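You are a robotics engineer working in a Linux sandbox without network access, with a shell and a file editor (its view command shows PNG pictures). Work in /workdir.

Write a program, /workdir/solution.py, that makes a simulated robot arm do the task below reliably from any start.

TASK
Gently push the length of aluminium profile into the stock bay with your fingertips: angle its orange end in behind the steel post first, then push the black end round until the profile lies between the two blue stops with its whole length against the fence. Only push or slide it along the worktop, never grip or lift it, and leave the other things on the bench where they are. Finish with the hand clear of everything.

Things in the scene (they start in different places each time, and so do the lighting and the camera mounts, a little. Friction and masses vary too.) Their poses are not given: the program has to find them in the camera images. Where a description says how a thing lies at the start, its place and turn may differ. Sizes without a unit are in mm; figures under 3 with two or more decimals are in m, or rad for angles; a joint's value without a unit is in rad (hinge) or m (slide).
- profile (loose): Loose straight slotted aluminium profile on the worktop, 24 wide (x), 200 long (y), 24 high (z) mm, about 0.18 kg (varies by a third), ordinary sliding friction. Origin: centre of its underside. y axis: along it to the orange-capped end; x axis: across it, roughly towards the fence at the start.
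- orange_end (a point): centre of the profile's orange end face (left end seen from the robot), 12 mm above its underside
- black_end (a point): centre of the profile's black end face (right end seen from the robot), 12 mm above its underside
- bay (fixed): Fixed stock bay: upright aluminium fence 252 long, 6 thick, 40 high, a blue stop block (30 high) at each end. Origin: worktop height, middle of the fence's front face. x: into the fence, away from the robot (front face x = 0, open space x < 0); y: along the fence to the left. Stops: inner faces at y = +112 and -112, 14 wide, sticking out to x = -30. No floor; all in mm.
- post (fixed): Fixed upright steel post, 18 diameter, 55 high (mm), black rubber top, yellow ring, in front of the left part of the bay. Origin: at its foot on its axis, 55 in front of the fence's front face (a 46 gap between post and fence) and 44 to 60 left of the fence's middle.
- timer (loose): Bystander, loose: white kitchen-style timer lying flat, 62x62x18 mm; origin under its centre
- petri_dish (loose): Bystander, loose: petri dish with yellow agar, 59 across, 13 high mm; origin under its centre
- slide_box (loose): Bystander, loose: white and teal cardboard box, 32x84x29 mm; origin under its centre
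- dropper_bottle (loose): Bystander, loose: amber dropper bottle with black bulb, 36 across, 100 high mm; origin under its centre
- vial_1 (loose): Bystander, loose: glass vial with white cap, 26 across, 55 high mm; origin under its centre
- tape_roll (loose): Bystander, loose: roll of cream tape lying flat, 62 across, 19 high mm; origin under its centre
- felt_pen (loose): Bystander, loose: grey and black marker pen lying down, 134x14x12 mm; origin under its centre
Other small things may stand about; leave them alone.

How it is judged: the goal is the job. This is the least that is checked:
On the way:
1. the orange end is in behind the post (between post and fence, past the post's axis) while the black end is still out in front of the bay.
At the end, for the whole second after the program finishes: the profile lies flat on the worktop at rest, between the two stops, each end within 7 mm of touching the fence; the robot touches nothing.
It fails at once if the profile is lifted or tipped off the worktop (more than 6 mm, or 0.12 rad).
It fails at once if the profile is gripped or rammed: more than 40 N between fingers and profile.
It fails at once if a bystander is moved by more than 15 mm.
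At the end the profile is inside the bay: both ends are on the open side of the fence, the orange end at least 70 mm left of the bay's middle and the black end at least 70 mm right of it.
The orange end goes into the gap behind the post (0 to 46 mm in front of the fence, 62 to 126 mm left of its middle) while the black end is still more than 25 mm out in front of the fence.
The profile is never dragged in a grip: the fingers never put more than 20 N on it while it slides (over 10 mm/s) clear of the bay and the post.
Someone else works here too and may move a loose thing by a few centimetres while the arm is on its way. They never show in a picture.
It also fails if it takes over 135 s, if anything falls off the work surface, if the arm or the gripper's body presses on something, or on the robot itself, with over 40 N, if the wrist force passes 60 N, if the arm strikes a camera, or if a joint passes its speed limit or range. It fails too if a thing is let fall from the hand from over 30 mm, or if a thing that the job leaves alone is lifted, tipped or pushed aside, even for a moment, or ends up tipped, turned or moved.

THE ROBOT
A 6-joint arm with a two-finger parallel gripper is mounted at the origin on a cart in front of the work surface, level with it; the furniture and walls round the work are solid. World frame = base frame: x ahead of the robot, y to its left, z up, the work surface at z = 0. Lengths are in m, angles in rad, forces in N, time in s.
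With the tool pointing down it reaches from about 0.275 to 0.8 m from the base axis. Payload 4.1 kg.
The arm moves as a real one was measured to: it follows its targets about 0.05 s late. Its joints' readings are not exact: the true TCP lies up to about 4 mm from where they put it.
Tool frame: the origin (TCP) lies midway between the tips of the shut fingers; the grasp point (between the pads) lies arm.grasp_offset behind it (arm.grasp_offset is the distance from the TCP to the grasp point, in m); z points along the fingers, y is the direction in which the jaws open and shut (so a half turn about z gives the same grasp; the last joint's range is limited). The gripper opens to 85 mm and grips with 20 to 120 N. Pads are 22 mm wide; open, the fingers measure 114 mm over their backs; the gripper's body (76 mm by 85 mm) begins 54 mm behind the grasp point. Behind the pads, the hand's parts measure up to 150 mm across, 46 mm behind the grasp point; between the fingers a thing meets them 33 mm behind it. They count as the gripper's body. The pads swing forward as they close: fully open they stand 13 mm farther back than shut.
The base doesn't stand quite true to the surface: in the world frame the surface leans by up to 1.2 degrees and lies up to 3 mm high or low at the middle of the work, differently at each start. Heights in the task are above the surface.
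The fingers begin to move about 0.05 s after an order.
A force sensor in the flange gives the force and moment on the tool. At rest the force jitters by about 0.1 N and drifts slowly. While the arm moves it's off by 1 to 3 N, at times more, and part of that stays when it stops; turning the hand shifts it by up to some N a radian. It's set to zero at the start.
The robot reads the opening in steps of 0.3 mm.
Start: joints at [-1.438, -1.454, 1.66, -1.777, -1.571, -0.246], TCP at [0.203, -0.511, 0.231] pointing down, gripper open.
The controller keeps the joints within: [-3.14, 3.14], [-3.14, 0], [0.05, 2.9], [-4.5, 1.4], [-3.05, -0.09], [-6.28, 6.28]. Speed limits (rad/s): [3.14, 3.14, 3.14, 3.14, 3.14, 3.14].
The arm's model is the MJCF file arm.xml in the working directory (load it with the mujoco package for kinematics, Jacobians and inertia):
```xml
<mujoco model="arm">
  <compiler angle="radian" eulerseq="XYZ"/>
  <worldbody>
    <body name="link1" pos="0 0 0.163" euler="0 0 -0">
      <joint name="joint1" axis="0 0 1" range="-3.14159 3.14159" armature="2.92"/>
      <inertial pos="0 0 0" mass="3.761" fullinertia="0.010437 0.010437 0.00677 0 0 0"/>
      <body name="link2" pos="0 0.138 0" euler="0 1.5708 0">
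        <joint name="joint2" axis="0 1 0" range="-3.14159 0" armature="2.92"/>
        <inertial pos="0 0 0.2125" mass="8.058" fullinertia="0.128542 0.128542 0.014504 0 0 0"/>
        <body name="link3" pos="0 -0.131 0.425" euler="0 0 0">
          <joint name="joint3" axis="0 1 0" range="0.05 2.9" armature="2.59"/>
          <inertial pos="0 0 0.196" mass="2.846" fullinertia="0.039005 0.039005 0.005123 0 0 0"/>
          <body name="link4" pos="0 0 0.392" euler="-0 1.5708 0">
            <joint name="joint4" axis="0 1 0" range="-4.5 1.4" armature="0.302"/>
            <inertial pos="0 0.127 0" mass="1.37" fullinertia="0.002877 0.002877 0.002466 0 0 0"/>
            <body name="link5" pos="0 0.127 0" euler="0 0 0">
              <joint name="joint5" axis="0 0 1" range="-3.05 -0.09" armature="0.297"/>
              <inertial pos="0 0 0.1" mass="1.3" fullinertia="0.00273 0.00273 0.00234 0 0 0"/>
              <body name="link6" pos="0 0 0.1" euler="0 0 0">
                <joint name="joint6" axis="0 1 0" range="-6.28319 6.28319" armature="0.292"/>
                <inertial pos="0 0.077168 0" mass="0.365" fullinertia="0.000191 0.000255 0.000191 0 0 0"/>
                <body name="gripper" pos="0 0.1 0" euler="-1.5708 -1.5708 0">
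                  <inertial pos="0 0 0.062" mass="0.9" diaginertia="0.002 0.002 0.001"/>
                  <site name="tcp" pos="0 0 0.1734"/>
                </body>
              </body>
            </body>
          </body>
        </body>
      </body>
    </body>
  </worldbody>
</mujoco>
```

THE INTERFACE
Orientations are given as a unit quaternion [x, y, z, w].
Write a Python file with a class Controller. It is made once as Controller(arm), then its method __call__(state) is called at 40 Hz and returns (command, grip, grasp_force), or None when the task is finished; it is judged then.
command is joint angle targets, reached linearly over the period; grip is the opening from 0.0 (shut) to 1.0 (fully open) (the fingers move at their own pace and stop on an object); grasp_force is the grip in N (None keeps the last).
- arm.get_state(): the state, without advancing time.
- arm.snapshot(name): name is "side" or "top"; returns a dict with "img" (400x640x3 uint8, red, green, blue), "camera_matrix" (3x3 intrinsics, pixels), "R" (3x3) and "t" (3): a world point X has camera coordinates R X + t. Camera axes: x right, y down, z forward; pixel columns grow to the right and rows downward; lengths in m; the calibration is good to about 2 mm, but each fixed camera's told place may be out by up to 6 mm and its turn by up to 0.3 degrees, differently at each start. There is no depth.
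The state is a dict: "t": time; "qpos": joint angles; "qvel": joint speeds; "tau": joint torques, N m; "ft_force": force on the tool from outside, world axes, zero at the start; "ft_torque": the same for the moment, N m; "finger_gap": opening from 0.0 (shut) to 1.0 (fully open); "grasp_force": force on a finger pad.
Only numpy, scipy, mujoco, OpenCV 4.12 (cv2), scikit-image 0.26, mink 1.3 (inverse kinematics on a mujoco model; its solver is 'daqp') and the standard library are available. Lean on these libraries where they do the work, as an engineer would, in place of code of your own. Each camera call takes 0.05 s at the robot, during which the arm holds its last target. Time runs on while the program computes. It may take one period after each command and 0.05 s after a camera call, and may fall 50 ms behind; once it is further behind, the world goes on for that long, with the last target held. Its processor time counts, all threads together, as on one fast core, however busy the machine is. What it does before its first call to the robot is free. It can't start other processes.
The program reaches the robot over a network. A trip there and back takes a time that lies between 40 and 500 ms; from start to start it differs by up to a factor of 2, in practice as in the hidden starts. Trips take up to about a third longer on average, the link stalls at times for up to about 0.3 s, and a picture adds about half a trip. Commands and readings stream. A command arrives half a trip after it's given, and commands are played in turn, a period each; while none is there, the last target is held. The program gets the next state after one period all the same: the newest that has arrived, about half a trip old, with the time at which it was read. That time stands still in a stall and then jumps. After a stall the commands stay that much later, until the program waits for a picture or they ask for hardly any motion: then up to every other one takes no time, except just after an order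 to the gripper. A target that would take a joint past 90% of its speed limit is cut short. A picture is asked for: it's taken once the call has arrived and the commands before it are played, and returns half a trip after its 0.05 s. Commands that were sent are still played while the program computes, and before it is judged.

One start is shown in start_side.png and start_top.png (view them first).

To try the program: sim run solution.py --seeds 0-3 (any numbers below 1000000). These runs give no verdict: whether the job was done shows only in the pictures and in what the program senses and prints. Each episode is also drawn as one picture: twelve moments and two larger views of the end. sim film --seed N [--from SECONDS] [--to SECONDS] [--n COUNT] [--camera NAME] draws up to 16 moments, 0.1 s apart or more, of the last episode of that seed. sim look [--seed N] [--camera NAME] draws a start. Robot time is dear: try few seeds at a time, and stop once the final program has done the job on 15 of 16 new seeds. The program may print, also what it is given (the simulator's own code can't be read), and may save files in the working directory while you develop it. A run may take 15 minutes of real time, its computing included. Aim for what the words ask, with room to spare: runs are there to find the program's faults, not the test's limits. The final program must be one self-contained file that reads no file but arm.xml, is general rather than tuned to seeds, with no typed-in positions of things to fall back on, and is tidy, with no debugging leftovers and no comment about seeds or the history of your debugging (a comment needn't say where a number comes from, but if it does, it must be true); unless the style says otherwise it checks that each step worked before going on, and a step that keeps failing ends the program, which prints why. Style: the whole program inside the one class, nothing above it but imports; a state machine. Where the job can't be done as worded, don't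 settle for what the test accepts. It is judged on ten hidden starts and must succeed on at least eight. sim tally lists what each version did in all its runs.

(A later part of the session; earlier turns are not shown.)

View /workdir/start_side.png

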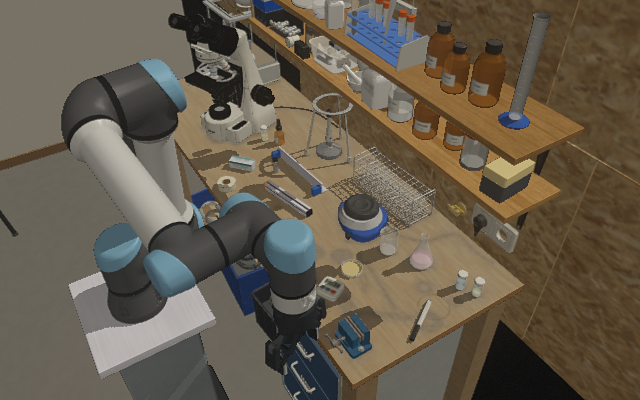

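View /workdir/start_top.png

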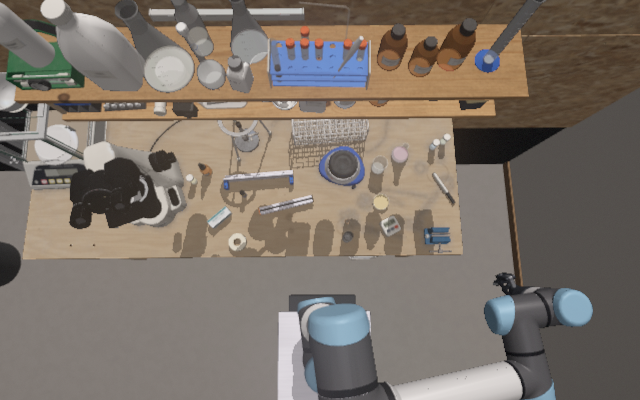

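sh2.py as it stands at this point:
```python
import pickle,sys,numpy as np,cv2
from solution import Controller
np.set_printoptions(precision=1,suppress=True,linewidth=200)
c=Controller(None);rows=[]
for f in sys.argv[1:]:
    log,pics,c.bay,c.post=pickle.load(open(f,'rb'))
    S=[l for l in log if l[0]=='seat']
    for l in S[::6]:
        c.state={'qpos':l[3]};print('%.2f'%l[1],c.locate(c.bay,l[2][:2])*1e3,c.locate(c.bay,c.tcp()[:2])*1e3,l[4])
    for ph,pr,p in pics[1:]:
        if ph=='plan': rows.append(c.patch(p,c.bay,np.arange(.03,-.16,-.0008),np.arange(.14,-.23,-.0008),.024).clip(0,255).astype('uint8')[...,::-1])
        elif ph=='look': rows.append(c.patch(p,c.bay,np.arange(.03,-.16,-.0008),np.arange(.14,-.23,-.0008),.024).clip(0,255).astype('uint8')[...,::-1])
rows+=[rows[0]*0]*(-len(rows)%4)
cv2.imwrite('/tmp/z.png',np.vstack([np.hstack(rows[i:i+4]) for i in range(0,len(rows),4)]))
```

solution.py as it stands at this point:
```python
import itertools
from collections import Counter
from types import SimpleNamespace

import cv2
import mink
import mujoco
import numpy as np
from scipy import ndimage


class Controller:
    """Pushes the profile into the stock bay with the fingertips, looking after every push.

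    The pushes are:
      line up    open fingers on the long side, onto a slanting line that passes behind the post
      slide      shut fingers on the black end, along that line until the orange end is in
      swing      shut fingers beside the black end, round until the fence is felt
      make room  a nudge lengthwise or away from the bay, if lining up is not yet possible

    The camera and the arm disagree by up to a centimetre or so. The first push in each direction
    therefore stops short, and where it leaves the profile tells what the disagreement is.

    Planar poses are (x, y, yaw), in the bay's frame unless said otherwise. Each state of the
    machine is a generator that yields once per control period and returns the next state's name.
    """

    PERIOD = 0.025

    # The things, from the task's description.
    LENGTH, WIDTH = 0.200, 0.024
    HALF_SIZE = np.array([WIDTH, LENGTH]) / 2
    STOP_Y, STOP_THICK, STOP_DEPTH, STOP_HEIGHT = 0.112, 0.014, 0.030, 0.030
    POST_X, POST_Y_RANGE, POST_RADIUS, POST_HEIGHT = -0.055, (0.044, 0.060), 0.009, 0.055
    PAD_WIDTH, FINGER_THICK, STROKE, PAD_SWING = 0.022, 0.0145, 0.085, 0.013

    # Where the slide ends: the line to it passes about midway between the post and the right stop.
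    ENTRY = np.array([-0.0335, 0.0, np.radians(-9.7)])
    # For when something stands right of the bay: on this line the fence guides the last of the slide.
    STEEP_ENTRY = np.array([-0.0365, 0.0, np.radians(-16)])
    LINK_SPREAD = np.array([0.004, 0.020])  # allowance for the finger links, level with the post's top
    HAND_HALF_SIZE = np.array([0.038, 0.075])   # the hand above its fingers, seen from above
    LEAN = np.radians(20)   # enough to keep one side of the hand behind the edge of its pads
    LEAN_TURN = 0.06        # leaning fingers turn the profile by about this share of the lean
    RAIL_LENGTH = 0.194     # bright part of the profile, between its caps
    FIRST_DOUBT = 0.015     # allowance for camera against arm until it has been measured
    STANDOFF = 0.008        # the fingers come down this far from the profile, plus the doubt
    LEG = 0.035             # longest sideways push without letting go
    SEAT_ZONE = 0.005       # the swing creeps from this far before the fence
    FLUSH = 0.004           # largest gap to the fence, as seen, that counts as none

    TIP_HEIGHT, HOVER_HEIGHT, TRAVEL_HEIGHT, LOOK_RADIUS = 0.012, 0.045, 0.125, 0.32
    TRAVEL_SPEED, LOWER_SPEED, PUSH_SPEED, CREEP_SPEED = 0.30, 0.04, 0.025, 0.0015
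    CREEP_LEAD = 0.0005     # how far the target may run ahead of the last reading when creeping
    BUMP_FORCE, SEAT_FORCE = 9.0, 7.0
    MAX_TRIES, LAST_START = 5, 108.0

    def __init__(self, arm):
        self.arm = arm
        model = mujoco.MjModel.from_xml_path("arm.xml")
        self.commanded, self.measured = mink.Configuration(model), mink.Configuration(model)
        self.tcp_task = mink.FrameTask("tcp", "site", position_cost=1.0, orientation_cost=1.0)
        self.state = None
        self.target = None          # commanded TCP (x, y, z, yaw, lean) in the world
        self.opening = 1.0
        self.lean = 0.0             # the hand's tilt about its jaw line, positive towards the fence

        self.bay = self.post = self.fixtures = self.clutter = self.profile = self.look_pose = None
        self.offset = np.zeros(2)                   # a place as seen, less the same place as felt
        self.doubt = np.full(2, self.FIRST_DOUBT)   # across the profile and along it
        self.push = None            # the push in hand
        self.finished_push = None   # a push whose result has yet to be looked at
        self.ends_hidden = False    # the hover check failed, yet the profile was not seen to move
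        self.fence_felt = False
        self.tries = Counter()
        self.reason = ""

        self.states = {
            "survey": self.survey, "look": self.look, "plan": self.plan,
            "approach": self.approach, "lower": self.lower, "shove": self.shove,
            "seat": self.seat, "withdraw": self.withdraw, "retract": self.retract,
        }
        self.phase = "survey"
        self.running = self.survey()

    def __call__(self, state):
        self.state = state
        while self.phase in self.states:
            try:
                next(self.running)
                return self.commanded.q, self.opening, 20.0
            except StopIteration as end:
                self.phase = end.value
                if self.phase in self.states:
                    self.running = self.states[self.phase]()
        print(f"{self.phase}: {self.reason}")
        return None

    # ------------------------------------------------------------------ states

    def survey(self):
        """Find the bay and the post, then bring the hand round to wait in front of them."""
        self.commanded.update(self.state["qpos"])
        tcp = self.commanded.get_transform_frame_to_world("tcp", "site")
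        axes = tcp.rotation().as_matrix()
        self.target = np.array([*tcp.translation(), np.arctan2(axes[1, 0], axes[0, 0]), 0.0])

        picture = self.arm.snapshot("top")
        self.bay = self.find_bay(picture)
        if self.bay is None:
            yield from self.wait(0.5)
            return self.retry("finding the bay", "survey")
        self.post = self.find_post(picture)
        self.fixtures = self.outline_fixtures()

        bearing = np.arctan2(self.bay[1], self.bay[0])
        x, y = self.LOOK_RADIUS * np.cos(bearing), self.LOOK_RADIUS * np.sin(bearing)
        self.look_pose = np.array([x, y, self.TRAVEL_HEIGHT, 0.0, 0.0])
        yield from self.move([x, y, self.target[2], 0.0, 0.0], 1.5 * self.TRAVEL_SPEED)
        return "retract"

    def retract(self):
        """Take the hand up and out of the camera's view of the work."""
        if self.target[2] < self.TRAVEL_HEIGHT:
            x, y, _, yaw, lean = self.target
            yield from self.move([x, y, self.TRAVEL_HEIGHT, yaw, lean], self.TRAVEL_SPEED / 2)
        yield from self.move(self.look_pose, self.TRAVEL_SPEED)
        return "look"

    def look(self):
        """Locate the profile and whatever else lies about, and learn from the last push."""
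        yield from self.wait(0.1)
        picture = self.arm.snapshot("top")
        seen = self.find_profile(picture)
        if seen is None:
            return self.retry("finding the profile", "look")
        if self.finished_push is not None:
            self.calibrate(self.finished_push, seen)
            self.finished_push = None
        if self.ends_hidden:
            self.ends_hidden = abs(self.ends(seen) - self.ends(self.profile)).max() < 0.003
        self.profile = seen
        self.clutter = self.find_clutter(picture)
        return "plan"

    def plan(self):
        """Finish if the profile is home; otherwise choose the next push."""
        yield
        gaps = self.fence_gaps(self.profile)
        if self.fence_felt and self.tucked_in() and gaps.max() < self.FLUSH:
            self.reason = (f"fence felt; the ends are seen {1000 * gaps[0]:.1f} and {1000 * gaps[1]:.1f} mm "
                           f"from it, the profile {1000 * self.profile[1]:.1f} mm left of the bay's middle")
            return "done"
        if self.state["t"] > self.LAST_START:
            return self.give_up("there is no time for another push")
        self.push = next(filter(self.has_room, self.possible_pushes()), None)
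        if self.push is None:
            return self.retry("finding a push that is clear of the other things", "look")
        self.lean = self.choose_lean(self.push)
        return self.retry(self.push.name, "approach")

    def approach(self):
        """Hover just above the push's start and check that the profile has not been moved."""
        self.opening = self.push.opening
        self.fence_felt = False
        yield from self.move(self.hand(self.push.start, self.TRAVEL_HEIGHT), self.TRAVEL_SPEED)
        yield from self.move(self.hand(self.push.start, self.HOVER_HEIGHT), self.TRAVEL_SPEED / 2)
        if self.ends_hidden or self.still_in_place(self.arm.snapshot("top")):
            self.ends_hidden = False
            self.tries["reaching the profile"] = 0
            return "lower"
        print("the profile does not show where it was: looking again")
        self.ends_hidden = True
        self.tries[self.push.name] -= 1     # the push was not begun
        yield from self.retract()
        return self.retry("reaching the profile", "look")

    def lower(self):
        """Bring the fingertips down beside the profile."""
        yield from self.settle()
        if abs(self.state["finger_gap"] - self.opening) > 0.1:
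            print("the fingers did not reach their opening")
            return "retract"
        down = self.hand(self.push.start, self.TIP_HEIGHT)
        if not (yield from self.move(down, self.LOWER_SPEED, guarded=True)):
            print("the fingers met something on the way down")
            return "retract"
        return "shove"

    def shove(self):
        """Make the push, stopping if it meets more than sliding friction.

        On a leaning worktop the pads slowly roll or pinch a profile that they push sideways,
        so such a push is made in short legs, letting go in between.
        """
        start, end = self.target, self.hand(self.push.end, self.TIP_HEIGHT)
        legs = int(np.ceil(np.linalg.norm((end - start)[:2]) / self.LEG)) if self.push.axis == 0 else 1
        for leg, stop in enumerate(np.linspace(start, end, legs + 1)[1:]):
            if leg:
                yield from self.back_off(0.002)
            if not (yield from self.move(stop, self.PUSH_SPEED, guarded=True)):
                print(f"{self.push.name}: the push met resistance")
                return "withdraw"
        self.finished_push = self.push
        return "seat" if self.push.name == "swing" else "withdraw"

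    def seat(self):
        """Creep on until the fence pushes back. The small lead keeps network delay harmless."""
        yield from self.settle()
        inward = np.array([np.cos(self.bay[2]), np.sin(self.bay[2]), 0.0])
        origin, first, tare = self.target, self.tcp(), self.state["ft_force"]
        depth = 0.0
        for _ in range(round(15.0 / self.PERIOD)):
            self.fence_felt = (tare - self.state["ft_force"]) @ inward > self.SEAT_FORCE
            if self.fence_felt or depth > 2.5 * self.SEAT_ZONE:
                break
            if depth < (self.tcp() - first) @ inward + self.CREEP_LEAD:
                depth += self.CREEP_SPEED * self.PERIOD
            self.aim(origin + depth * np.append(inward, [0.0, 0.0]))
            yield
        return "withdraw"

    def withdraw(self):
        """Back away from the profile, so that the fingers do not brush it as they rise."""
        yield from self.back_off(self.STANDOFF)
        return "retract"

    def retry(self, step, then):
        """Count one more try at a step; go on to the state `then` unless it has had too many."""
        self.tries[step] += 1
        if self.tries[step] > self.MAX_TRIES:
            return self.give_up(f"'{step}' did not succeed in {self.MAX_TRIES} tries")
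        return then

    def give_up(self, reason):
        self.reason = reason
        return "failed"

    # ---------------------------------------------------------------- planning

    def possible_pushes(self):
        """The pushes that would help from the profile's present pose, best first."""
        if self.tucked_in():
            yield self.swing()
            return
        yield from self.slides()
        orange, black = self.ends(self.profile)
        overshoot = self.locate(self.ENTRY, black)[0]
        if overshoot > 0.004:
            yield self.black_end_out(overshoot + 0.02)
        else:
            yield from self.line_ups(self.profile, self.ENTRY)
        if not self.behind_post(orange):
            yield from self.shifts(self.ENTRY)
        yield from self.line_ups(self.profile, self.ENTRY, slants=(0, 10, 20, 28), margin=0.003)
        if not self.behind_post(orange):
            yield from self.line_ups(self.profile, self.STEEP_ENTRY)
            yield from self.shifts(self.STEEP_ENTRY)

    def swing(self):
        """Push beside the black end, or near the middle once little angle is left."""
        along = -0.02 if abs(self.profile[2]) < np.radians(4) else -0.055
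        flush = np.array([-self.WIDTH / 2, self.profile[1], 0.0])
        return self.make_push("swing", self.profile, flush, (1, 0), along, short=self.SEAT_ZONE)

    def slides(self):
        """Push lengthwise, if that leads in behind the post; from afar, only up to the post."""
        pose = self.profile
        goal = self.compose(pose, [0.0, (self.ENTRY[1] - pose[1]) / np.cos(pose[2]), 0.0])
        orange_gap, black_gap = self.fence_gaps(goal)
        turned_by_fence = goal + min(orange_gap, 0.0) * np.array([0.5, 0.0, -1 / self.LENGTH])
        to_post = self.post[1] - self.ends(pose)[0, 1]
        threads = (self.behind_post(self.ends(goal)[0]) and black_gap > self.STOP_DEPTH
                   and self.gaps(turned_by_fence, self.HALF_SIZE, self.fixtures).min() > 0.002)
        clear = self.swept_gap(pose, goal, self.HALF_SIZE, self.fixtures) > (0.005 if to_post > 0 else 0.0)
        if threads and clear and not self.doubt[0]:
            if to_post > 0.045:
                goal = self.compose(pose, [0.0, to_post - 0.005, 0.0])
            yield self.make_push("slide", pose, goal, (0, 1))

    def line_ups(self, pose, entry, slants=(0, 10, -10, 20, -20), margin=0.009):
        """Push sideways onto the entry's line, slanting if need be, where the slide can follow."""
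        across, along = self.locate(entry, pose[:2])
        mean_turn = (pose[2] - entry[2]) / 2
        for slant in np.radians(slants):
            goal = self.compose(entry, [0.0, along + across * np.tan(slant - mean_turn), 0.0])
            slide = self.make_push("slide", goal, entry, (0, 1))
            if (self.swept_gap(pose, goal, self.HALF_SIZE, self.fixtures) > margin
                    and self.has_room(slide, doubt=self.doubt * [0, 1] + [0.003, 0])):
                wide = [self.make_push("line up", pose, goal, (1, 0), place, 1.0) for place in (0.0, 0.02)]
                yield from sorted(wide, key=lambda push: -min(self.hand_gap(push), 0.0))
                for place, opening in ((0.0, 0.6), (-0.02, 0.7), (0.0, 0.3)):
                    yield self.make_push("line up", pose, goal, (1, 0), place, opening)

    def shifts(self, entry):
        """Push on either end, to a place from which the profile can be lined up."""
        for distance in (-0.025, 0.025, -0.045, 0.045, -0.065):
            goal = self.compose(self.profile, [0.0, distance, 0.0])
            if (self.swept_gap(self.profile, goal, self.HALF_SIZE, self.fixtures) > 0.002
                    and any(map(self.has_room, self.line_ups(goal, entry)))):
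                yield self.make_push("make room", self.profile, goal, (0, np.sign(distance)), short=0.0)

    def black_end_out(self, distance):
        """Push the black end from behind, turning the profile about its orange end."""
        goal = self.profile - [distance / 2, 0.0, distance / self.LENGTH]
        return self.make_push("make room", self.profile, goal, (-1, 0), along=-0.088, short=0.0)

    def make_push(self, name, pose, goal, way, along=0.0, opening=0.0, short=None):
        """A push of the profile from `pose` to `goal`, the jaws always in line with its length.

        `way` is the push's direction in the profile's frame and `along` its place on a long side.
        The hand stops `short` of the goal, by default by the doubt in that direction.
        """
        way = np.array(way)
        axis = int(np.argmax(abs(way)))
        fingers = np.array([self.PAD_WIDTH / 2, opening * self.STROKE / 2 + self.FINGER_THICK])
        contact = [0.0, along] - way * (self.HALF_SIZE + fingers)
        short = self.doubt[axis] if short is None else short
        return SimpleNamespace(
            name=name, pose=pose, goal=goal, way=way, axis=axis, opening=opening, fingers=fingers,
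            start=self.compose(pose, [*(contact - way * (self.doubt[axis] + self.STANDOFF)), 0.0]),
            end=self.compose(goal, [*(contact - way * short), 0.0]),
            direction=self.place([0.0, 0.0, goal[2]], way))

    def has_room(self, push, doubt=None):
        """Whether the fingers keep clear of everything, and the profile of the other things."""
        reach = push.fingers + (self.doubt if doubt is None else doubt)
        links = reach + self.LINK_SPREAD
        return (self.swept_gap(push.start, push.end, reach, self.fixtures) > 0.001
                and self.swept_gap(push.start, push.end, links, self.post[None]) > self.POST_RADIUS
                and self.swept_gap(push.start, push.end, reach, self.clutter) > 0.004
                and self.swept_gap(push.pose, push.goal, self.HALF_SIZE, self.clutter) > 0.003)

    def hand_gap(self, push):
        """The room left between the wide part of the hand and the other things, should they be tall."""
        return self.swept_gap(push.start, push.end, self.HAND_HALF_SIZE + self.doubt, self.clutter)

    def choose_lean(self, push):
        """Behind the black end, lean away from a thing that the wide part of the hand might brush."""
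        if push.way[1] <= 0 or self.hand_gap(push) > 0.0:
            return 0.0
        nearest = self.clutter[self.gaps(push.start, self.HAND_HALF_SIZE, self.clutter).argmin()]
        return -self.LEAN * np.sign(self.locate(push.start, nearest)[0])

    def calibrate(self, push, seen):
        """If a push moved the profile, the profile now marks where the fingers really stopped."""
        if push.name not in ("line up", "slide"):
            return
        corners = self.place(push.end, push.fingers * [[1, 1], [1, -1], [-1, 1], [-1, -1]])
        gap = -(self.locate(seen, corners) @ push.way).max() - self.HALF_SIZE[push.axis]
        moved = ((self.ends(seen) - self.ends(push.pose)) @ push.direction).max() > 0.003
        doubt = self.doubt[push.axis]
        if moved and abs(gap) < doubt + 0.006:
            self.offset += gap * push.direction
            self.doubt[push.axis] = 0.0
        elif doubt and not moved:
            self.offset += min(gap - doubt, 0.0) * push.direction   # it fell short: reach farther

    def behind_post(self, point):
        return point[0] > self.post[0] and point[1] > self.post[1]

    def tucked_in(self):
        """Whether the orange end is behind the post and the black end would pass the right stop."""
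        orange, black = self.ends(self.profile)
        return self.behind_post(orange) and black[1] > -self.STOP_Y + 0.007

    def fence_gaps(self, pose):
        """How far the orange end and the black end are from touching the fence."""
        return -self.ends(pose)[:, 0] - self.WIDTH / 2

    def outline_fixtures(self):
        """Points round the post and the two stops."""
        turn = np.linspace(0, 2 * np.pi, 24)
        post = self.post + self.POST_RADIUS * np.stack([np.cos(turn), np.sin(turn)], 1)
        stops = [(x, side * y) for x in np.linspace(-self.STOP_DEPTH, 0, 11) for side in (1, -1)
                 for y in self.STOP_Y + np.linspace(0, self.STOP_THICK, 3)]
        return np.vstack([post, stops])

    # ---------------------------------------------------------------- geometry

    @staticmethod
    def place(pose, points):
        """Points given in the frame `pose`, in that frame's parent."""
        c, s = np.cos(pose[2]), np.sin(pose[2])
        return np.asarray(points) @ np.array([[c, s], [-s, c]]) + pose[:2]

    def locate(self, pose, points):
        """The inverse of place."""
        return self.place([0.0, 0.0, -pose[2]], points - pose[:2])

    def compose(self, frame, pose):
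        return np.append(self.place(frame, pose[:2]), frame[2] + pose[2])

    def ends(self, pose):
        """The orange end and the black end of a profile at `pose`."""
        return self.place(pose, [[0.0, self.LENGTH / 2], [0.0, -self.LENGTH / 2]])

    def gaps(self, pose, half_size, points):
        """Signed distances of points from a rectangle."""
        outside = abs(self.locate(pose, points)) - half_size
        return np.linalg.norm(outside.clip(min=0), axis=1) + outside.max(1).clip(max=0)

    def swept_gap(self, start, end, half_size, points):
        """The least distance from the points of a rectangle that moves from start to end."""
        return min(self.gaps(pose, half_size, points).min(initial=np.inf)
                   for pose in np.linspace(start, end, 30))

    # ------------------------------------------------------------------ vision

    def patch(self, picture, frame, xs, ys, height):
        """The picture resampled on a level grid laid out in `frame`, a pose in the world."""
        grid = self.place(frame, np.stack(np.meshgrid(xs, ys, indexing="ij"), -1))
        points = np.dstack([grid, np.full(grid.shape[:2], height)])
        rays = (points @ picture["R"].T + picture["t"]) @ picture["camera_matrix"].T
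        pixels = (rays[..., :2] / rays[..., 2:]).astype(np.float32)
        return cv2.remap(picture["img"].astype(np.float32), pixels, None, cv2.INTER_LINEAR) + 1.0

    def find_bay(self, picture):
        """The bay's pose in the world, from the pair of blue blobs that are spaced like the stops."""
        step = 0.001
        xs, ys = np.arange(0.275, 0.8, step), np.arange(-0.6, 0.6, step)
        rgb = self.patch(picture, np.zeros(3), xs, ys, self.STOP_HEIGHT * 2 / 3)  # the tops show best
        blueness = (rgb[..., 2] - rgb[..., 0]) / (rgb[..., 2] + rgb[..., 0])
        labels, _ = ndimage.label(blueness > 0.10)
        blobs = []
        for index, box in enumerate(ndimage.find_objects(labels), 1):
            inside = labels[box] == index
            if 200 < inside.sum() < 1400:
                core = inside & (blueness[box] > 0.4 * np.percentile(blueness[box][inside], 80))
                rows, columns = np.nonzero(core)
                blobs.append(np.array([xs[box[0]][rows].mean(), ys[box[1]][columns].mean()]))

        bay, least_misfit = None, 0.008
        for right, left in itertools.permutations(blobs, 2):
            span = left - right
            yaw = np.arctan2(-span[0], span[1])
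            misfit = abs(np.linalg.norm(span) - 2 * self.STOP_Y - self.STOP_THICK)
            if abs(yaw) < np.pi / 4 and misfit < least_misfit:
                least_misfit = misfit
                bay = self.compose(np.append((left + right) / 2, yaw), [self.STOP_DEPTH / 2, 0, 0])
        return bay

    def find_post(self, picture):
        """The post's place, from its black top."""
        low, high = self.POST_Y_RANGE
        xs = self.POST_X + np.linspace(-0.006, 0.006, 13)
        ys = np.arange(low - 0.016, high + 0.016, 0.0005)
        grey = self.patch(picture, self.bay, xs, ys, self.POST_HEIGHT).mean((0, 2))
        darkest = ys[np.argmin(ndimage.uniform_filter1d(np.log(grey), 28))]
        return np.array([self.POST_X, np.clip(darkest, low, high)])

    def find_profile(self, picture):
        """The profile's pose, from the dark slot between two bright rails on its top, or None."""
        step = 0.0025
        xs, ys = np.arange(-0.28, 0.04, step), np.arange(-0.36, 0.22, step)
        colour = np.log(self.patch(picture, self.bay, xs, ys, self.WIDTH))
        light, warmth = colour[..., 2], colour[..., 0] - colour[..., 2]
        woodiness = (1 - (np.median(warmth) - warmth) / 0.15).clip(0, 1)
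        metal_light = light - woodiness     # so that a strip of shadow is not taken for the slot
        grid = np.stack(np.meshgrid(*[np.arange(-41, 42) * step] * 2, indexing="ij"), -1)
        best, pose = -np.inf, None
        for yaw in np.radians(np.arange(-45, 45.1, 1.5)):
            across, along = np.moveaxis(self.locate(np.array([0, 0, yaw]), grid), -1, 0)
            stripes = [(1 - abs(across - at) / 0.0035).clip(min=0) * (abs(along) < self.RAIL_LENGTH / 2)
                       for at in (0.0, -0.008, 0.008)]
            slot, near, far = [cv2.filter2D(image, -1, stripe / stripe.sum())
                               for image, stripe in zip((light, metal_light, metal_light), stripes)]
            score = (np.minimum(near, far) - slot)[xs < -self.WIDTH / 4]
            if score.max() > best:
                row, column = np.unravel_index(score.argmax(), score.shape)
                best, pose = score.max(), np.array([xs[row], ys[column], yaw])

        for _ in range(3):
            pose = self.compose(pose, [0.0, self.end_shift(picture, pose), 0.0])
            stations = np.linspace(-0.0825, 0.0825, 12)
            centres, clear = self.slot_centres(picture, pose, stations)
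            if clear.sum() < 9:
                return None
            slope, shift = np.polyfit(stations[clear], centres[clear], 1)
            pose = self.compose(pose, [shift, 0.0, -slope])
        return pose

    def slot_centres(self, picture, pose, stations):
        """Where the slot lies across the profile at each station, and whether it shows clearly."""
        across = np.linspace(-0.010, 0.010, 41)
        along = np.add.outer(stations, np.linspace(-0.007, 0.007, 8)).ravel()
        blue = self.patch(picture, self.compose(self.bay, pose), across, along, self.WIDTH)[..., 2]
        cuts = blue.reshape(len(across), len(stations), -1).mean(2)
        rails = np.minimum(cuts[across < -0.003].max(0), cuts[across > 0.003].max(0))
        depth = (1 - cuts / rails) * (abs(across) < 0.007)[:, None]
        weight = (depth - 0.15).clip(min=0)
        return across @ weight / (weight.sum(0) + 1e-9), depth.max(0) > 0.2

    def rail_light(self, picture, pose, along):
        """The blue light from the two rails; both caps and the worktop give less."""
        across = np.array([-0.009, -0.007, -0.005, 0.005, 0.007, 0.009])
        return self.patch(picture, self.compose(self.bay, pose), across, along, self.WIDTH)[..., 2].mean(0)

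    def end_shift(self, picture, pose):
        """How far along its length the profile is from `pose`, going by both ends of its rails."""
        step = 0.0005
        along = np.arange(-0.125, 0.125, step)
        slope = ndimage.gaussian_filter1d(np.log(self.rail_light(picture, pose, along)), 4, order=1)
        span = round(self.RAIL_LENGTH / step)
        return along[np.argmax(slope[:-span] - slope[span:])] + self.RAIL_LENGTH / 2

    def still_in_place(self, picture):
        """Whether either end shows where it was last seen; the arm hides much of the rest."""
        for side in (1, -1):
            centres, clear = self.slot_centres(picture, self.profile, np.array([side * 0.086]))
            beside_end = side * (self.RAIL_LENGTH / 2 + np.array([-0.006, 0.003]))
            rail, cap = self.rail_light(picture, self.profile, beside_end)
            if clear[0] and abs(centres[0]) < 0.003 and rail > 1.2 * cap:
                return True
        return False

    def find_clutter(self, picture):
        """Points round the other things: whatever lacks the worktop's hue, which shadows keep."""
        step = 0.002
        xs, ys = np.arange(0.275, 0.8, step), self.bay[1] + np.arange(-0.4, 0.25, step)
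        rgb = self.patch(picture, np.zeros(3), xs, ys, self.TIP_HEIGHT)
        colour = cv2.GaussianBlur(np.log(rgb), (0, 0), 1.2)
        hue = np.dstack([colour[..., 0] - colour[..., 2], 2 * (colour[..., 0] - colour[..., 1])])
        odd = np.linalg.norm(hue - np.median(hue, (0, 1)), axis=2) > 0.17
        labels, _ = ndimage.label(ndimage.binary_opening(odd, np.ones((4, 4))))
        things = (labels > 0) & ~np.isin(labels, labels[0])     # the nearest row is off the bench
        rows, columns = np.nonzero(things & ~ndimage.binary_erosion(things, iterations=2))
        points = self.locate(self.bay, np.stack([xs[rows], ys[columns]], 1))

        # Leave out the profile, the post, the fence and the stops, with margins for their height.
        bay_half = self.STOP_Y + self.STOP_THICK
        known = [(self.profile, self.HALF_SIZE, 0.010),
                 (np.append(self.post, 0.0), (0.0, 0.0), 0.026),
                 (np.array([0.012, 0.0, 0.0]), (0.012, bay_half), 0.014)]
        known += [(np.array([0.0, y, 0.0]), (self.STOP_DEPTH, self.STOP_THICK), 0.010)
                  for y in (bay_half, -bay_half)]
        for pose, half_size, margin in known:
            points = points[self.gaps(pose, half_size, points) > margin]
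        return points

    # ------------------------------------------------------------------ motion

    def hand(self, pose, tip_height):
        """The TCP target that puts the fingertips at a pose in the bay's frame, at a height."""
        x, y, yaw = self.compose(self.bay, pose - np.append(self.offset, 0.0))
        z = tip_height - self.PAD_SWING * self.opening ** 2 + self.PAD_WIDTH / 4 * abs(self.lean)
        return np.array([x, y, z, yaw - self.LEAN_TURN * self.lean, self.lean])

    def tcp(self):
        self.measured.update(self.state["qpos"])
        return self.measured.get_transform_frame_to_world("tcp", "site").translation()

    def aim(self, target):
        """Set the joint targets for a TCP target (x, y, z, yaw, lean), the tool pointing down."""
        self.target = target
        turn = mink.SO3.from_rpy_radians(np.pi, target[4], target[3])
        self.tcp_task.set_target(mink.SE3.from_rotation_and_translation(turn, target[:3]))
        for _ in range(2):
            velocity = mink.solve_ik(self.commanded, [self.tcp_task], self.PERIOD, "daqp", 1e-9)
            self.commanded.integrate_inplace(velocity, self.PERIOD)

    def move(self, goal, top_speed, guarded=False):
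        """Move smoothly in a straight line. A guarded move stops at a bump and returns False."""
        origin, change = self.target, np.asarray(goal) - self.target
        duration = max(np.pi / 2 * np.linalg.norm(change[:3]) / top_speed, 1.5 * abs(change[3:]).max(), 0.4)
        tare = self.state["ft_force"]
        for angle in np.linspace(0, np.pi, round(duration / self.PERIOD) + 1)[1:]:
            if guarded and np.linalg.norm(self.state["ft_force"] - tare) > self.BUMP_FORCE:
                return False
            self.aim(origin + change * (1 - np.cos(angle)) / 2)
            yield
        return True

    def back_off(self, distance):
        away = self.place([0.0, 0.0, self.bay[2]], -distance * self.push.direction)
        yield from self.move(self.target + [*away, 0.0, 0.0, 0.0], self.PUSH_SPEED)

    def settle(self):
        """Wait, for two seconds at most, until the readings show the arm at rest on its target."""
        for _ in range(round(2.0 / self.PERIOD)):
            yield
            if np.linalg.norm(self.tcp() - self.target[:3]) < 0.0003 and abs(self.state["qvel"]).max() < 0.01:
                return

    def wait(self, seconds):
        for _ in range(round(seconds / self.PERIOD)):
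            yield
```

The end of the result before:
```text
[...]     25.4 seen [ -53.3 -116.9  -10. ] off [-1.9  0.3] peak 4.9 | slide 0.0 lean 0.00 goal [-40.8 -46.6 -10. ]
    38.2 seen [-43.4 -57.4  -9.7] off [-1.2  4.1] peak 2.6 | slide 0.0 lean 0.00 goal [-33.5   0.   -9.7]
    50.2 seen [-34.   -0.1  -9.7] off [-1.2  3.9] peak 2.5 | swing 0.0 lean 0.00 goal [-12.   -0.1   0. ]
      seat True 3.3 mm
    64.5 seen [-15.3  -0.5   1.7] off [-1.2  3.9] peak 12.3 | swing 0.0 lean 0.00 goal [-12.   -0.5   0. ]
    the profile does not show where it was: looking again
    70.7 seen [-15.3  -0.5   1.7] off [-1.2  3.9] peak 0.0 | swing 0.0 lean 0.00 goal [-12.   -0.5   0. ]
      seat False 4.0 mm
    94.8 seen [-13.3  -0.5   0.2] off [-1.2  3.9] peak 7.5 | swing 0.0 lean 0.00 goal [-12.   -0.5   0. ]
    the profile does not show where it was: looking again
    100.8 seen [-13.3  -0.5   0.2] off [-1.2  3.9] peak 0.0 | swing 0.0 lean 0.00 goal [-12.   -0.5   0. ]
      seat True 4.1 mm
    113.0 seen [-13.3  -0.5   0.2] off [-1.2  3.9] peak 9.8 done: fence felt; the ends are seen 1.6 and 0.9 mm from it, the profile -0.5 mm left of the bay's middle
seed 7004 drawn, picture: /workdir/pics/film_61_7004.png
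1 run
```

```bash
cd /workdir; python sh2.py data/r_592_284.pkl | awk 'NR%2==0'
```

```text
57.39 [-38.8 -59. ] [-41.7 -58.4] [-2.8 -0.9  2. ]
57.64 [-38.8 -59. ] [-39.3 -58.9] [-3.2 -1.1  2.2]
58.02 [-38.4 -59. ] [-38.9 -58.9] [-3.1 -0.8  2.1]
58.32 [-38. -59.] [-38.6 -58.9] [-3.1 -0.9  2.1]
58.62 [-37.6 -59. ] [-38.2 -59. ] [-3.1 -1.3  2.3]
58.86 [-37.3 -59. ] [-37.9 -59. ] [-2.6 -1.2  1.8]
59.23 [-36.8 -59. ] [-37.5 -59. ] [-3.1 -1.5  2.2]
59.48 [-36.5 -59. ] [-37.1 -59. ] [-2.4 -1.1  2.1]
59.81 [-36.1 -59. ] [-36.7 -59. ] [-3.1 -1.3  2.2]
60.10 [-35.9 -59. ] [-36.5 -59. ] [-4.6 -1.6  3.1]
60.42 [-35.8 -59. ] [-36.4 -59. ] [-6.7 -1.9  4.8]
60.69 [-35.5 -59. ] [-36.2 -58.9] [-7.  -0.8  4.5]
61.00 [-35.5 -59. ] [-36.1 -58.9] [-9.5 -1.3  6.9]
76.10 [-38.8 -24.4] [-44.5 -25.3] [-0.1 -1.1  0.1]
76.44 [-38.8 -24.4] [-39.4 -24.5] [-0.1 -0.8  0.1]
76.73 [-38.4 -24.4] [-38.8 -24.4] [-0.2 -1.1  0.2]
77.02 [-38.1 -24.4] [-38.6 -24.4] [-0.1 -1.1 -0.1]
77.17 [-37.8 -24.4] [-38.3 -24.4] [ 0.1 -1.5 -0.2]
77.62 [-37.6 -24.4] [-38.1 -24.4] [-0.3 -0.9 -0. ]
77.93 [-37.1 -24.4] [-37.6 -24.4] [-0.1 -1.3 -0. ]
78.22 [-36.7 -24.4] [-37.2 -24.4] [-0.3 -1.4 -0.1]
78.46 [-36.5 -24.4] [-37.  -24.4] [-1.5 -1.4  0.8]
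78.81 [-36.2 -24.4] [-36.7 -24.3] [-2.8 -1.3  1.2]
79.12 [-36.1 -24.4] [-36.6 -24.3] [-3.  -1.2  1.6]
79.35 [-36.  -24.4] [-36.4 -24.3] [-3.3 -0.8  1.5]
79.73 [-35.7 -24.4] [-36.2 -24.2] [-3.1 -0.1  1.5]
80.03 [-35.5 -24.4] [-36.  -24.2] [-3.2 -0.1  1.6]
80.31 [-35.5 -24.4] [-36.  -24.2] [-3.7  0.2  1.6]
80.62 [-35.3 -24.4] [-35.8 -24.2] [-3.2  0.4  1.4]
80.90 [-35.1 -24.4] [-35.5 -24.2] [-3.3  0.5  1.6]
81.20 [-35.  -24.4] [-35.5 -24.1] [-3.6  0.5  1.8]
81.53 [-34.8 -24.4] [-35.3 -24.1] [-3.8  0.7  1.9]
81.83 [-34.8 -24.4] [-35.2 -24.1] [-5.3  0.6  2.8]
82.10 [-34.8 -24.4] [-35.2 -24.1] [-6.4  0.4  3.6]
82.43 [-34.8 -24.4] [-35.2 -24.1] [-6.1  0.6  3.7]
82.71 [-34.8 -24.4] [-35.2 -24.1] [-6.1  0.2  3.6]
83.03 [-34.8 -24.4] [-35.2 -24.1] [-6.1  0.4  3.5]
83.30 [-34.8 -24.4] [-35.2 -24.1] [-6.1  0.5  3.5]
83.63 [-34.8 -24.4] [-35.2 -24.1] [-6.1  0.1  3.8]
83.93 [-34.8 -24.4] [-35.2 -24.1] [-6.1  0.2  3.9]
84.22 [-34.8 -24.4] [-35.2 -24.1] [-6.3  0.5  3.5]
84.53 [-34.8 -24.4] [-35.2 -24.1] [-6.3  0.3  3.6]
84.83 [-34.8 -24.4] [-35.2 -24.1] [-6.   0.3  3.8]
85.11 [-34.8 -24.4] [-35.2 -24.1] [-6.2  0.4  3.5]
85.42 [-34.8 -24.4] [-35.2 -24.1] [-6.3  0.5  3.5]
85.71 [-34.8 -24.4] [-35.2 -24.1] [-6.1  0.2  3.7]
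85.99 [-34.8 -24.4] [-35.2 -24.1] [-6.3  0.3  3.6]
86.33 [-34.8 -24.4] [-35.2 -24.1] [-6.   0.2  3.8]
86.62 [-34.8 -24.4] [-35.2 -24.1] [-6.1  0.3  3.7]
86.91 [-34.8 -24.4] [-35.2 -24.1] [-6.2  0.2  3.9]
87.24 [-34.8 -24.4] [-35.2 -24.1] [-6.2  0.4  3.7]
87.53 [-34.8 -24.4] [-35.2 -24.1] [-6.2  0.4  3.4]
87.83 [-34.8 -24.4] [-35.2 -24.1] [-6.2  0.5  3.5]
88.04 [-34.8 -24.4] [-35.2 -24.1] [-6.1  0.5  3.6]
88.41 [-34.8 -24.4] [-35.2 -24.1] [-6.2  0.3  3.5]
88.72 [-34.8 -24.4] [-35.2 -24.1] [-6.2  0.2  3.4]
89.02 [-34.8 -24.4] [-35.2 -24.1] [-6.3  0.4  3.8]
89.33 [-34.8 -24.4] [-35.2 -24.1] [-6.1  0.2  3.6]
89.64 [-34.8 -24.4] [-35.2 -24.1] [-5.9  0.2  3.5]
89.89 [-34.8 -24.4] [-35.2 -24.1] [-6.1  0.1  3.5]
90.22 [-34.8 -24.4] [-35.2 -24.1] [-6.4  0.5  3.6]
90.53 [-34.8 -24.4] [-35.2 -24.1] [-6.2  0.2  3.4]
90.81 [-34.8 -24.4] [-35.2 -24.1] [-5.8  0.4  3.4]
91.12 [-34.8 -24.4] [-35.2 -24.1] [-6.1  0.1  3.6]
91.38 [-34.8 -24.4] [-35.2 -24.1] [-6.1  0.3  3.5]
106.29 [-38.8 -24.4] [-40.9 -24.4] [-0.2 -1.1 -0.1]
106.61 [-38.5 -24.4] [-38.8 -24.4] [-0.2 -1.1 -0.2]
106.78 [-38.2 -24.4] [-38.8 -24.4] [-0.1 -1.3 -0.1]
107.20 [-37.9 -24.4] [-38.4 -24.4] [-0.4 -1.5 -0.2]
107.49 [-37.5 -24.4] [-38.  -24.4] [ 0.1 -1.5 -0.3]
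107.81 [-37.  -24.4] [-37.5 -24.4] [-0.3 -1.2 -0.4]
108.08 [-36.6 -24.4] [-37.2 -24.4] [-0.4 -1.1  0. ]
108.42 [-36.2 -24.4] [-36.7 -24.4] [-0.3 -1.3 -0.5]
108.73 [-35.7 -24.4] [-36.2 -24.4] [-0.  -1.  -0.1]
109.03 [-35.3 -24.4] [-35.8 -24.4] [-0.5 -1.1 -0.3]
109.33 [-34.8 -24.4] [-35.4 -24.4] [-1.1 -1.4  0.6]
109.63 [-34.7 -24.4] [-35.2 -24.4] [-5.8 -2.   3.5]
```

```bash
cd /workdir; python - <<'E'
s=open('solution.py').read()
def rep(a,b):
    global s
    assert s.count(a)==1,a
    s=s.replace(a,b)
rep('''            self.fence_felt = (tare - self.state["ft_force"]) @ inward > self.SEAT_FORCE
''','''            load = max((tare - self.state["ft_force"]) @ inward, 0.0)
            self.fence_felt = load > self.SEAT_FORCE
''')
rep("@ inward + self.CREEP_LEAD:","@ inward + self.CREEP_LEAD + self.JOINT_GIVE * load:")
rep('''    BUMP_FORCE,''','''    JOINT_GIVE = 0.00004    # extra lead per newton, since the joints yield under load
    BUMP_FORCE,''')
rep("else -0.055","else -0.04")
rep('"""Push beside the black end, or near the middle once little angle is left."""','"""Push on the black end\'s half, nearer the middle once little angle is left."""')
rep("shut fingers beside the black end, round until","shut fingers on the black end's half, round until")
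open('solution.py','w').write(s)
E
cat solution.py devtail.py > dev.py; sim run dev.py --seeds 7004 | tail -6; sim run solution.py --seeds 8000-8007 | grep -v drawn; sim tally | tail -1
```

```text
    37.9 seen [-43.4 -57.4  -9.7] off [-1.2  4.1] peak 2.0 | slide 0.0 lean 0.00 goal [-33.5   0.   -9.7]
    49.9 seen [-34.   -0.1  -9.7] off [-1.2  3.9] peak 2.4 | swing 0.0 lean 0.00 goal [-12.   -0.1   0. ]
      seat True 4.5 mm
    64.1 seen [-13.3  -0.5   0.2] off [-1.2  3.9] peak 18.1 done: fence felt; the ends are seen 1.6 and 0.9 mm from it, the profile -0.5 mm left of the bay's middle
seed 7004 drawn, picture: /workdir/pics/film_62_7004.png
1 run
seed 8000: ran (68.42 s, 1.95 s of it while the program computed)
  peaks (forces smoothed over 0.04 s; joint_speed as a share of its limit): {'wrist_N': 16.38, 'joint_speed': 0.44}
  printed:
    done: fence felt; the ends are seen 0.6 and 0.7 mm from it, the profile -0.5 mm left of the bay's middle
seed 8001: ran (69.5 s, 1.72 s of it while the program computed)
  peaks (forces smoothed over 0.04 s; joint_speed as a share of its limit): {'wrist_N': 14.78, 'joint_speed': 0.45}
  printed:
    done: fence felt; the ends are seen -0.1 and 1.0 mm from it, the profile -0.0 mm left of the bay's middle
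seed 8002: ran (82.35 s, 2.15 s of it while the program computed)
  peaks (forces smoothed over 0.04 s; joint_speed as a share of its limit): {'wrist_N': 12.62, 'joint_speed': 0.46}
  printed:
    the profile does not show where it was: looking again
    the profile does not show where it was: looking again
    done: fence felt; the ends are seen 0.3 and 0.4 mm from it, the profile -0.5 mm left of the bay's middle
seed 8003: ran (66.25 s, 1.88 s of it while the program computed)
  peaks (forces smoothed over 0.04 s; joint_speed as a share of its limit): {'wrist_N': 15.89, 'joint_speed': 0.39}
  printed:
    done: fence felt; the ends are seen 0.1 and 2.2 mm from it, the profile 1.0 mm left of the bay's middle
seed 8004: ran (66.4 s, 1.62 s of it while the program computed)
  peaks (forces smoothed over 0.04 s; joint_speed as a share of its limit): {'wrist_N': 13.36, 'joint_speed': 0.46}
  printed:
    done: fence felt; the ends are seen 0.2 and 0.1 mm from it, the profile -0.0 mm left of the bay's middle
seed 8005: ran (72.89 s, 1.84 s of it while the program computed)
  peaks (forces smoothed over 0.04 s; joint_speed as a share of its limit): {'wrist_N': 13.72, 'joint_speed': 0.47}
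  printed:
    done: fence felt; the ends are seen -0.2 and -0.0 mm from it, the profile 0.5 mm left of the bay's middle
seed 8006: ran (67.88 s, 1.7 s of it while the program computed)
  peaks (forces smoothed over 0.04 s; joint_speed as a share of its limit): {'wrist_N': 15.44, 'joint_speed': 0.45}
  printed:
    done: fence felt; the ends are seen 1.0 and 0.6 mm from it, the profile 0.0 mm left of the bay's middle
seed 8007: ran (65.73 s, 1.66 s of it while the program computed)
  peaks (forces smoothed over 0.04 s; joint_speed as a share of its limit): {'wrist_N': 16.04, 'joint_speed': 0.43}
  printed:
    done: fence felt; the ends are seen 0.0 and -0.5 mm from it, the profile -1.5 mm left of the bay's middle
8 run
version 17, solution.py as it stands: 8 runs, on seeds 8000-8007; peak wrist force 16 N, highest fall 0 mm, largest shift of a thing to be left alone 0 mm
```

```bash
cd /workdir; sim run solution.py --seeds 8008-8015 | grep -v drawn; sim tally | tail -1; rm fl/*; for s in $(seq 8000 8015); do p=$(sim film --seed $s --n 2 --camera top | sed 's/picture: //'); mv $p fl/$s.png; done; python -c "
import cv2,glob,numpy as np
R=[];E=[]
for f in sorted(glob.glob('fl/*.png')):
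    a=cv2.imread(f);A=a[150:295,130:470];B=a[150:295,730:1070]
    d=cv2.resize(np.clip(3*cv2.absdiff(A,B).astype(int),0,255).astype('uint8'),None,fx=1.4,fy=1.4);cv2.putText(d,f[3:7],(0,15),0,.5,(0,255,0));R.append(d)
    e=cv2.resize(B[20:135,20:200],None,fx=2.6,fy=2.6,interpolation=cv2.INTER_CUBIC);cv2.putText(e,f[3:7],(0,15),0,.5,(0,255,0));E.append(e)
for n,R in(('z',R),('y',E)):cv2.imwrite('/tmp/%s.png'%n,np.vstack([np.hstack(R[i:i+4]) for i in range(0,16,4)]))"
```

View /tmp/y.png

View /tmp/z.png

```text
seed 8008: ran (61.73 s, 1.63 s of it while the program computed)
  peaks (forces smoothed over 0.04 s; joint_speed as a share of its limit): {'wrist_N': 17.42, 'joint_speed': 0.46}
  printed:
    done: fence felt; the ends are seen 1.4 and 0.9 mm from it, the profile -0.5 mm left of the bay's middle
seed 8009: ran (68.89 s, 1.9 s of it while the program computed)
  peaks (forces smoothed over 0.04 s; joint_speed as a share of its limit): {'wrist_N': 15.04, 'joint_speed': 0.45}
  printed:
    done: fence felt; the ends are seen -0.8 and 0.6 mm from it, the profile -0.0 mm left of the bay's middle
seed 8010: ran (68.08 s, 1.8 s of it while the program computed)
  peaks (forces smoothed over 0.04 s; joint_speed as a share of its limit): {'wrist_N': 13.44, 'joint_speed': 0.47}
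  printed:
    done: fence felt; the ends are seen 0.6 and 1.5 mm from it, the profile 0.5 mm left of the bay's middle
seed 8011: ran (71.23 s, 1.75 s of it while the program computed)
  peaks (forces smoothed over 0.04 s; joint_speed as a share of its limit): {'wrist_N': 18.22, 'joint_speed': 0.44}
  printed:
    done: fence felt; the ends are seen 0.8 and -0.3 mm from it, the profile -0.5 mm left of the bay's middle
seed 8012: ran (64.72 s, 1.71 s of it while the program computed)
  peaks (forces smoothed over 0.04 s; joint_speed as a share of its limit): {'wrist_N': 18.85, 'joint_speed': 0.42}
  printed:
    done: fence felt; the ends are seen 0.4 and -0.8 mm from it, the profile -0.5 mm left of the bay's middle
seed 8013: ran (68.79 s, 2.12 s of it while the program computed)
  peaks (forces smoothed over 0.04 s; joint_speed as a share of its limit): {'wrist_N': 14.25, 'joint_speed': 0.45}
  printed:
    done: fence felt; the ends are seen -1.0 and 1.1 mm from it, the profile -0.5 mm left of the bay's middle
seed 8014: ran (66.38 s, 1.76 s of it while the program computed)
  peaks (forces smoothed over 0.04 s; joint_speed as a share of its limit): {'wrist_N': 17.46, 'joint_speed': 0.42}
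  printed:
    done: fence felt; the ends are seen 0.7 and 1.5 mm from it, the profile -0.0 mm left of the bay's middle
seed 8015: ran (71.3 s, 1.88 s of it while the program computed)
  peaks (forces smoothed over 0.04 s; joint_speed as a share of its limit): {'wrist_N': 12.45, 'joint_speed': 0.46}
  printed:
    done: fence felt; the ends are seen -1.0 and -0.1 mm from it, the profile 0.0 mm left of the bay's middle
8 run
version 17, solution.py as it stands: 16 runs, on seeds 8000-8015; peak wrist force 19 N, highest fall 0 mm, largest shift of a thing to be left alone 0 mm
```

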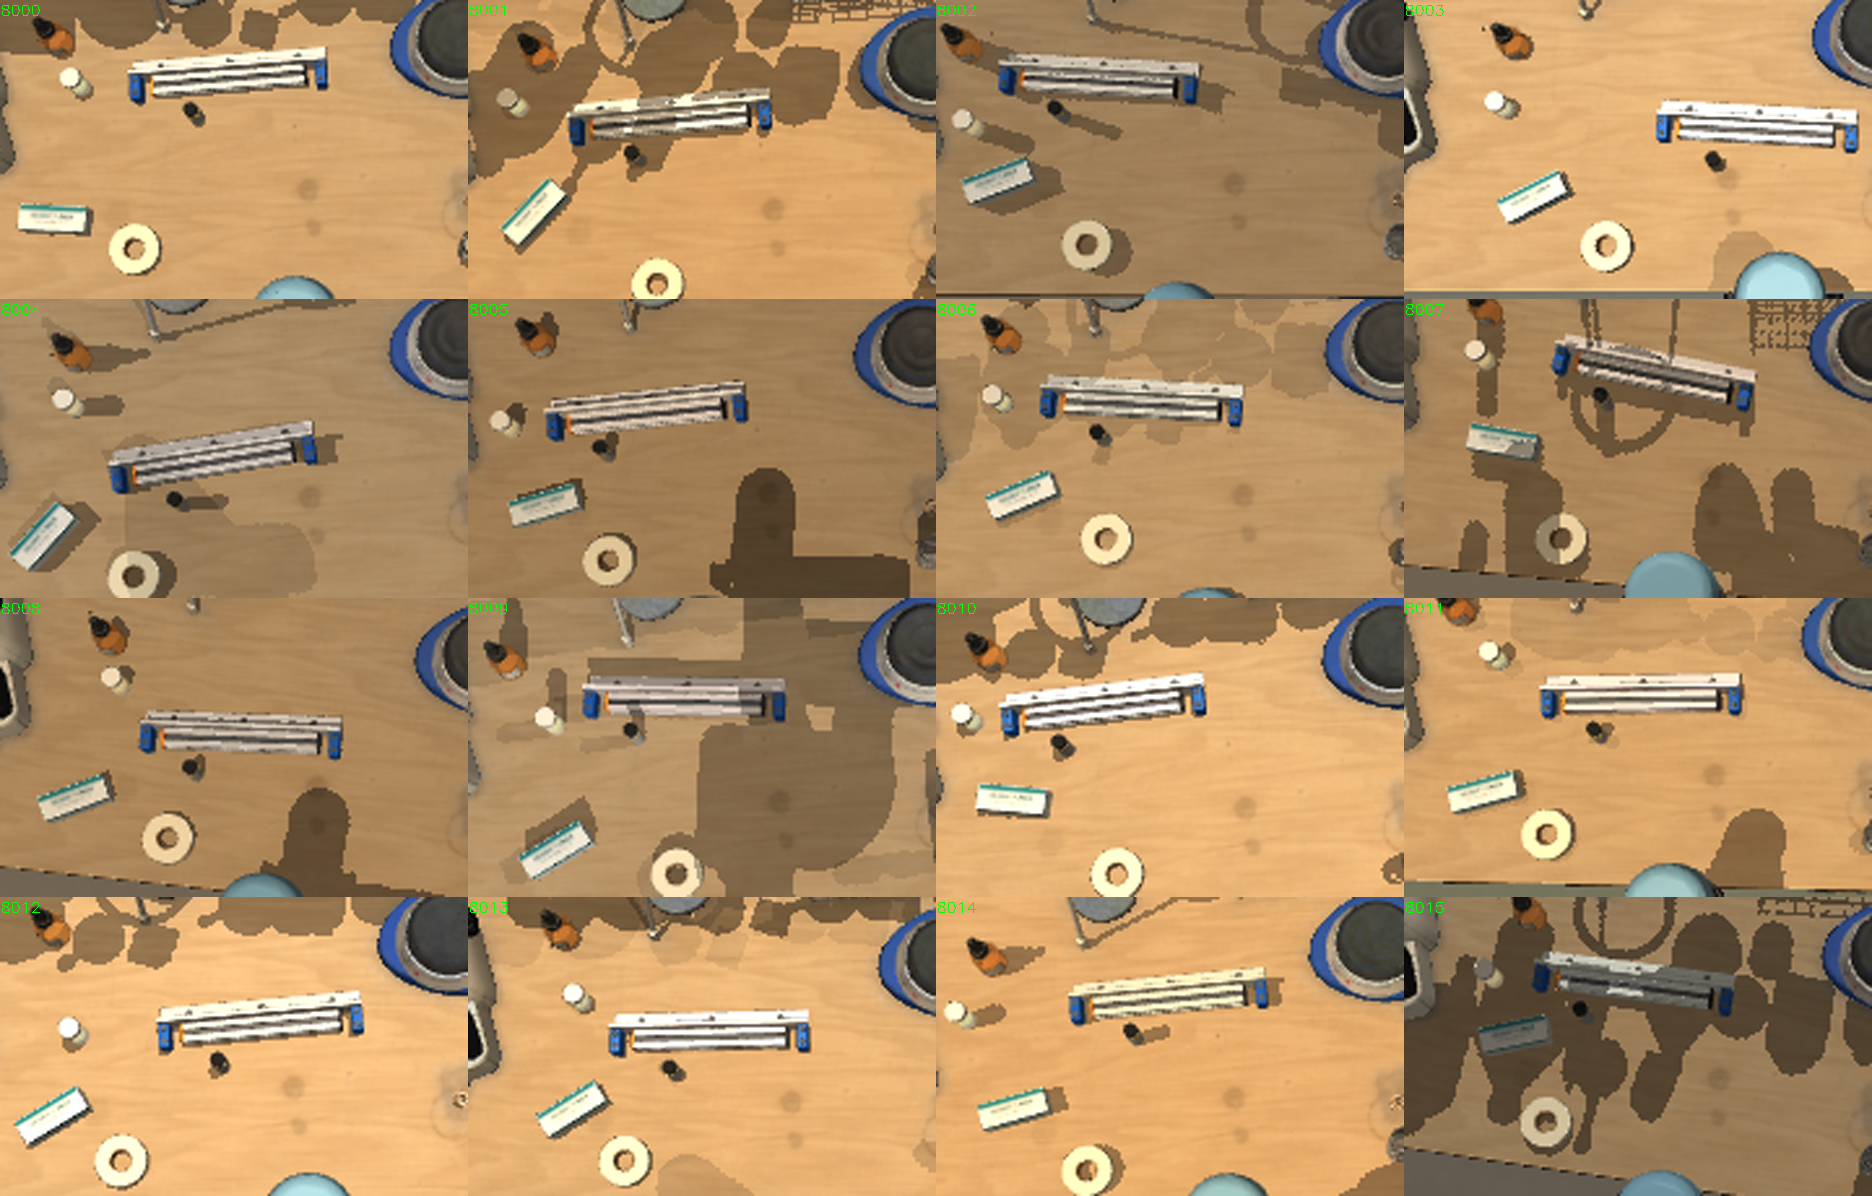

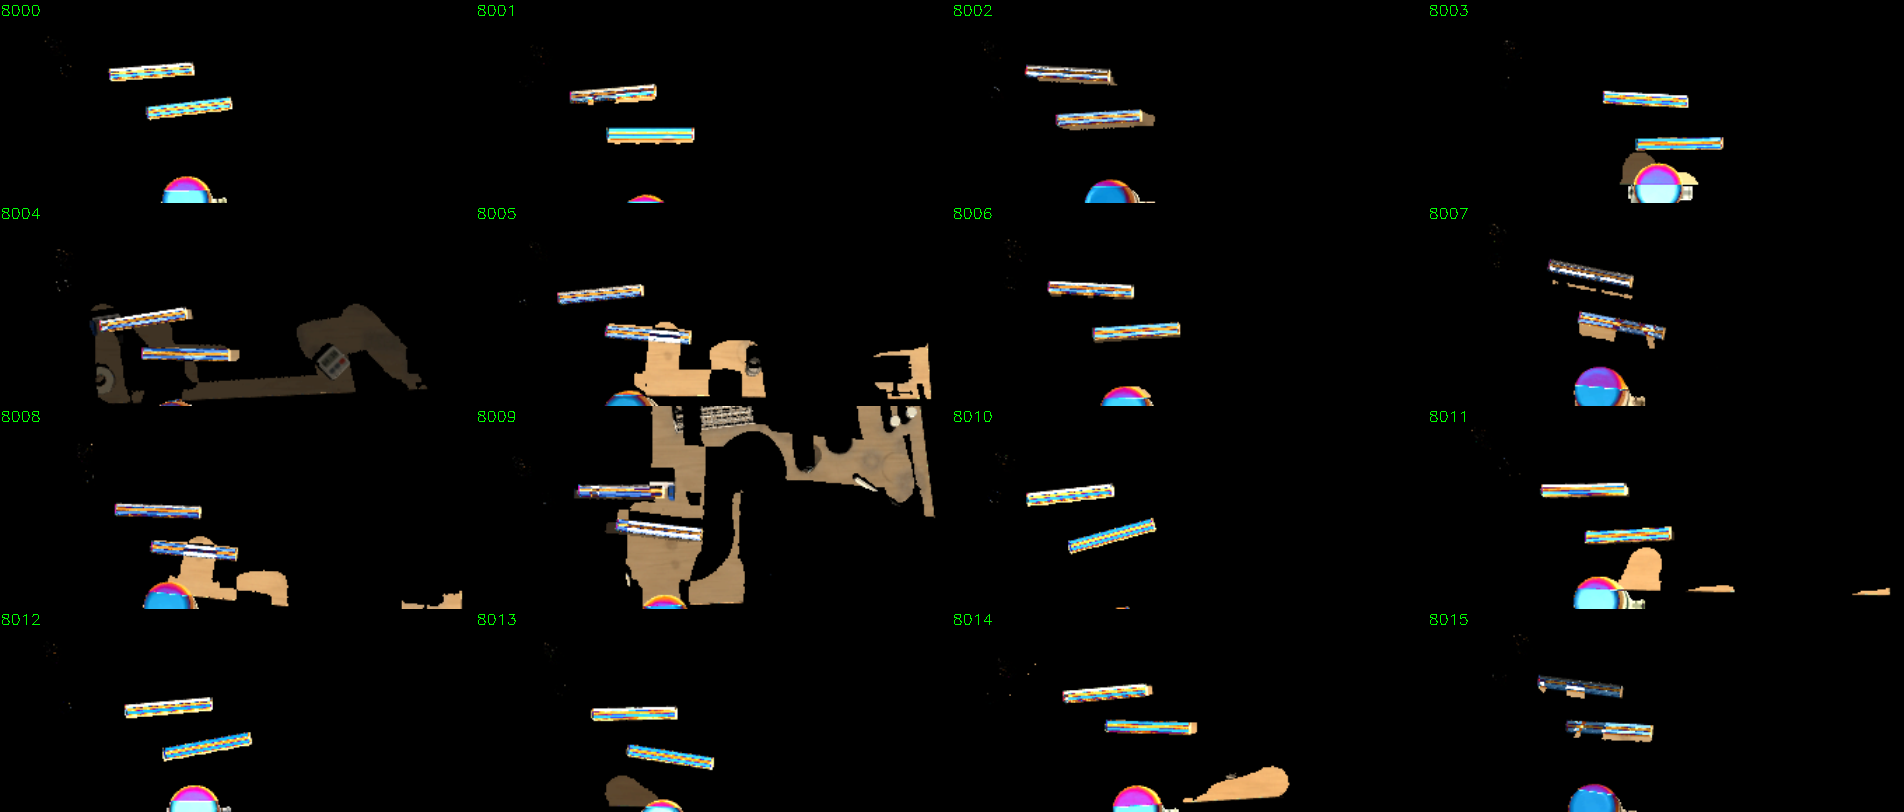

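```bash
cd /workdir; mkdir -p /tmp/devfiles; for f in *.py data looks fl __pycache__; do [ "$f" != solution.py ] && mv $f /tmp/devfiles/; done; ls; grep -n -i "seed\|debug\|pickle\|open(" solution.py; wc -l solution.py; sim tally | tail -1
```

```text
arm.xml
pics
solution.py
start_side.png
start_top.png
589 solution.py
version 17, solution.py as it stands: 16 runs, on seeds 8000-8015; peak wrist force 19 N, highest fall 0 mm, largest shift of a thing to be left alone 0 mm
mv: cannot stat '__pycache__': No such file or directory
```

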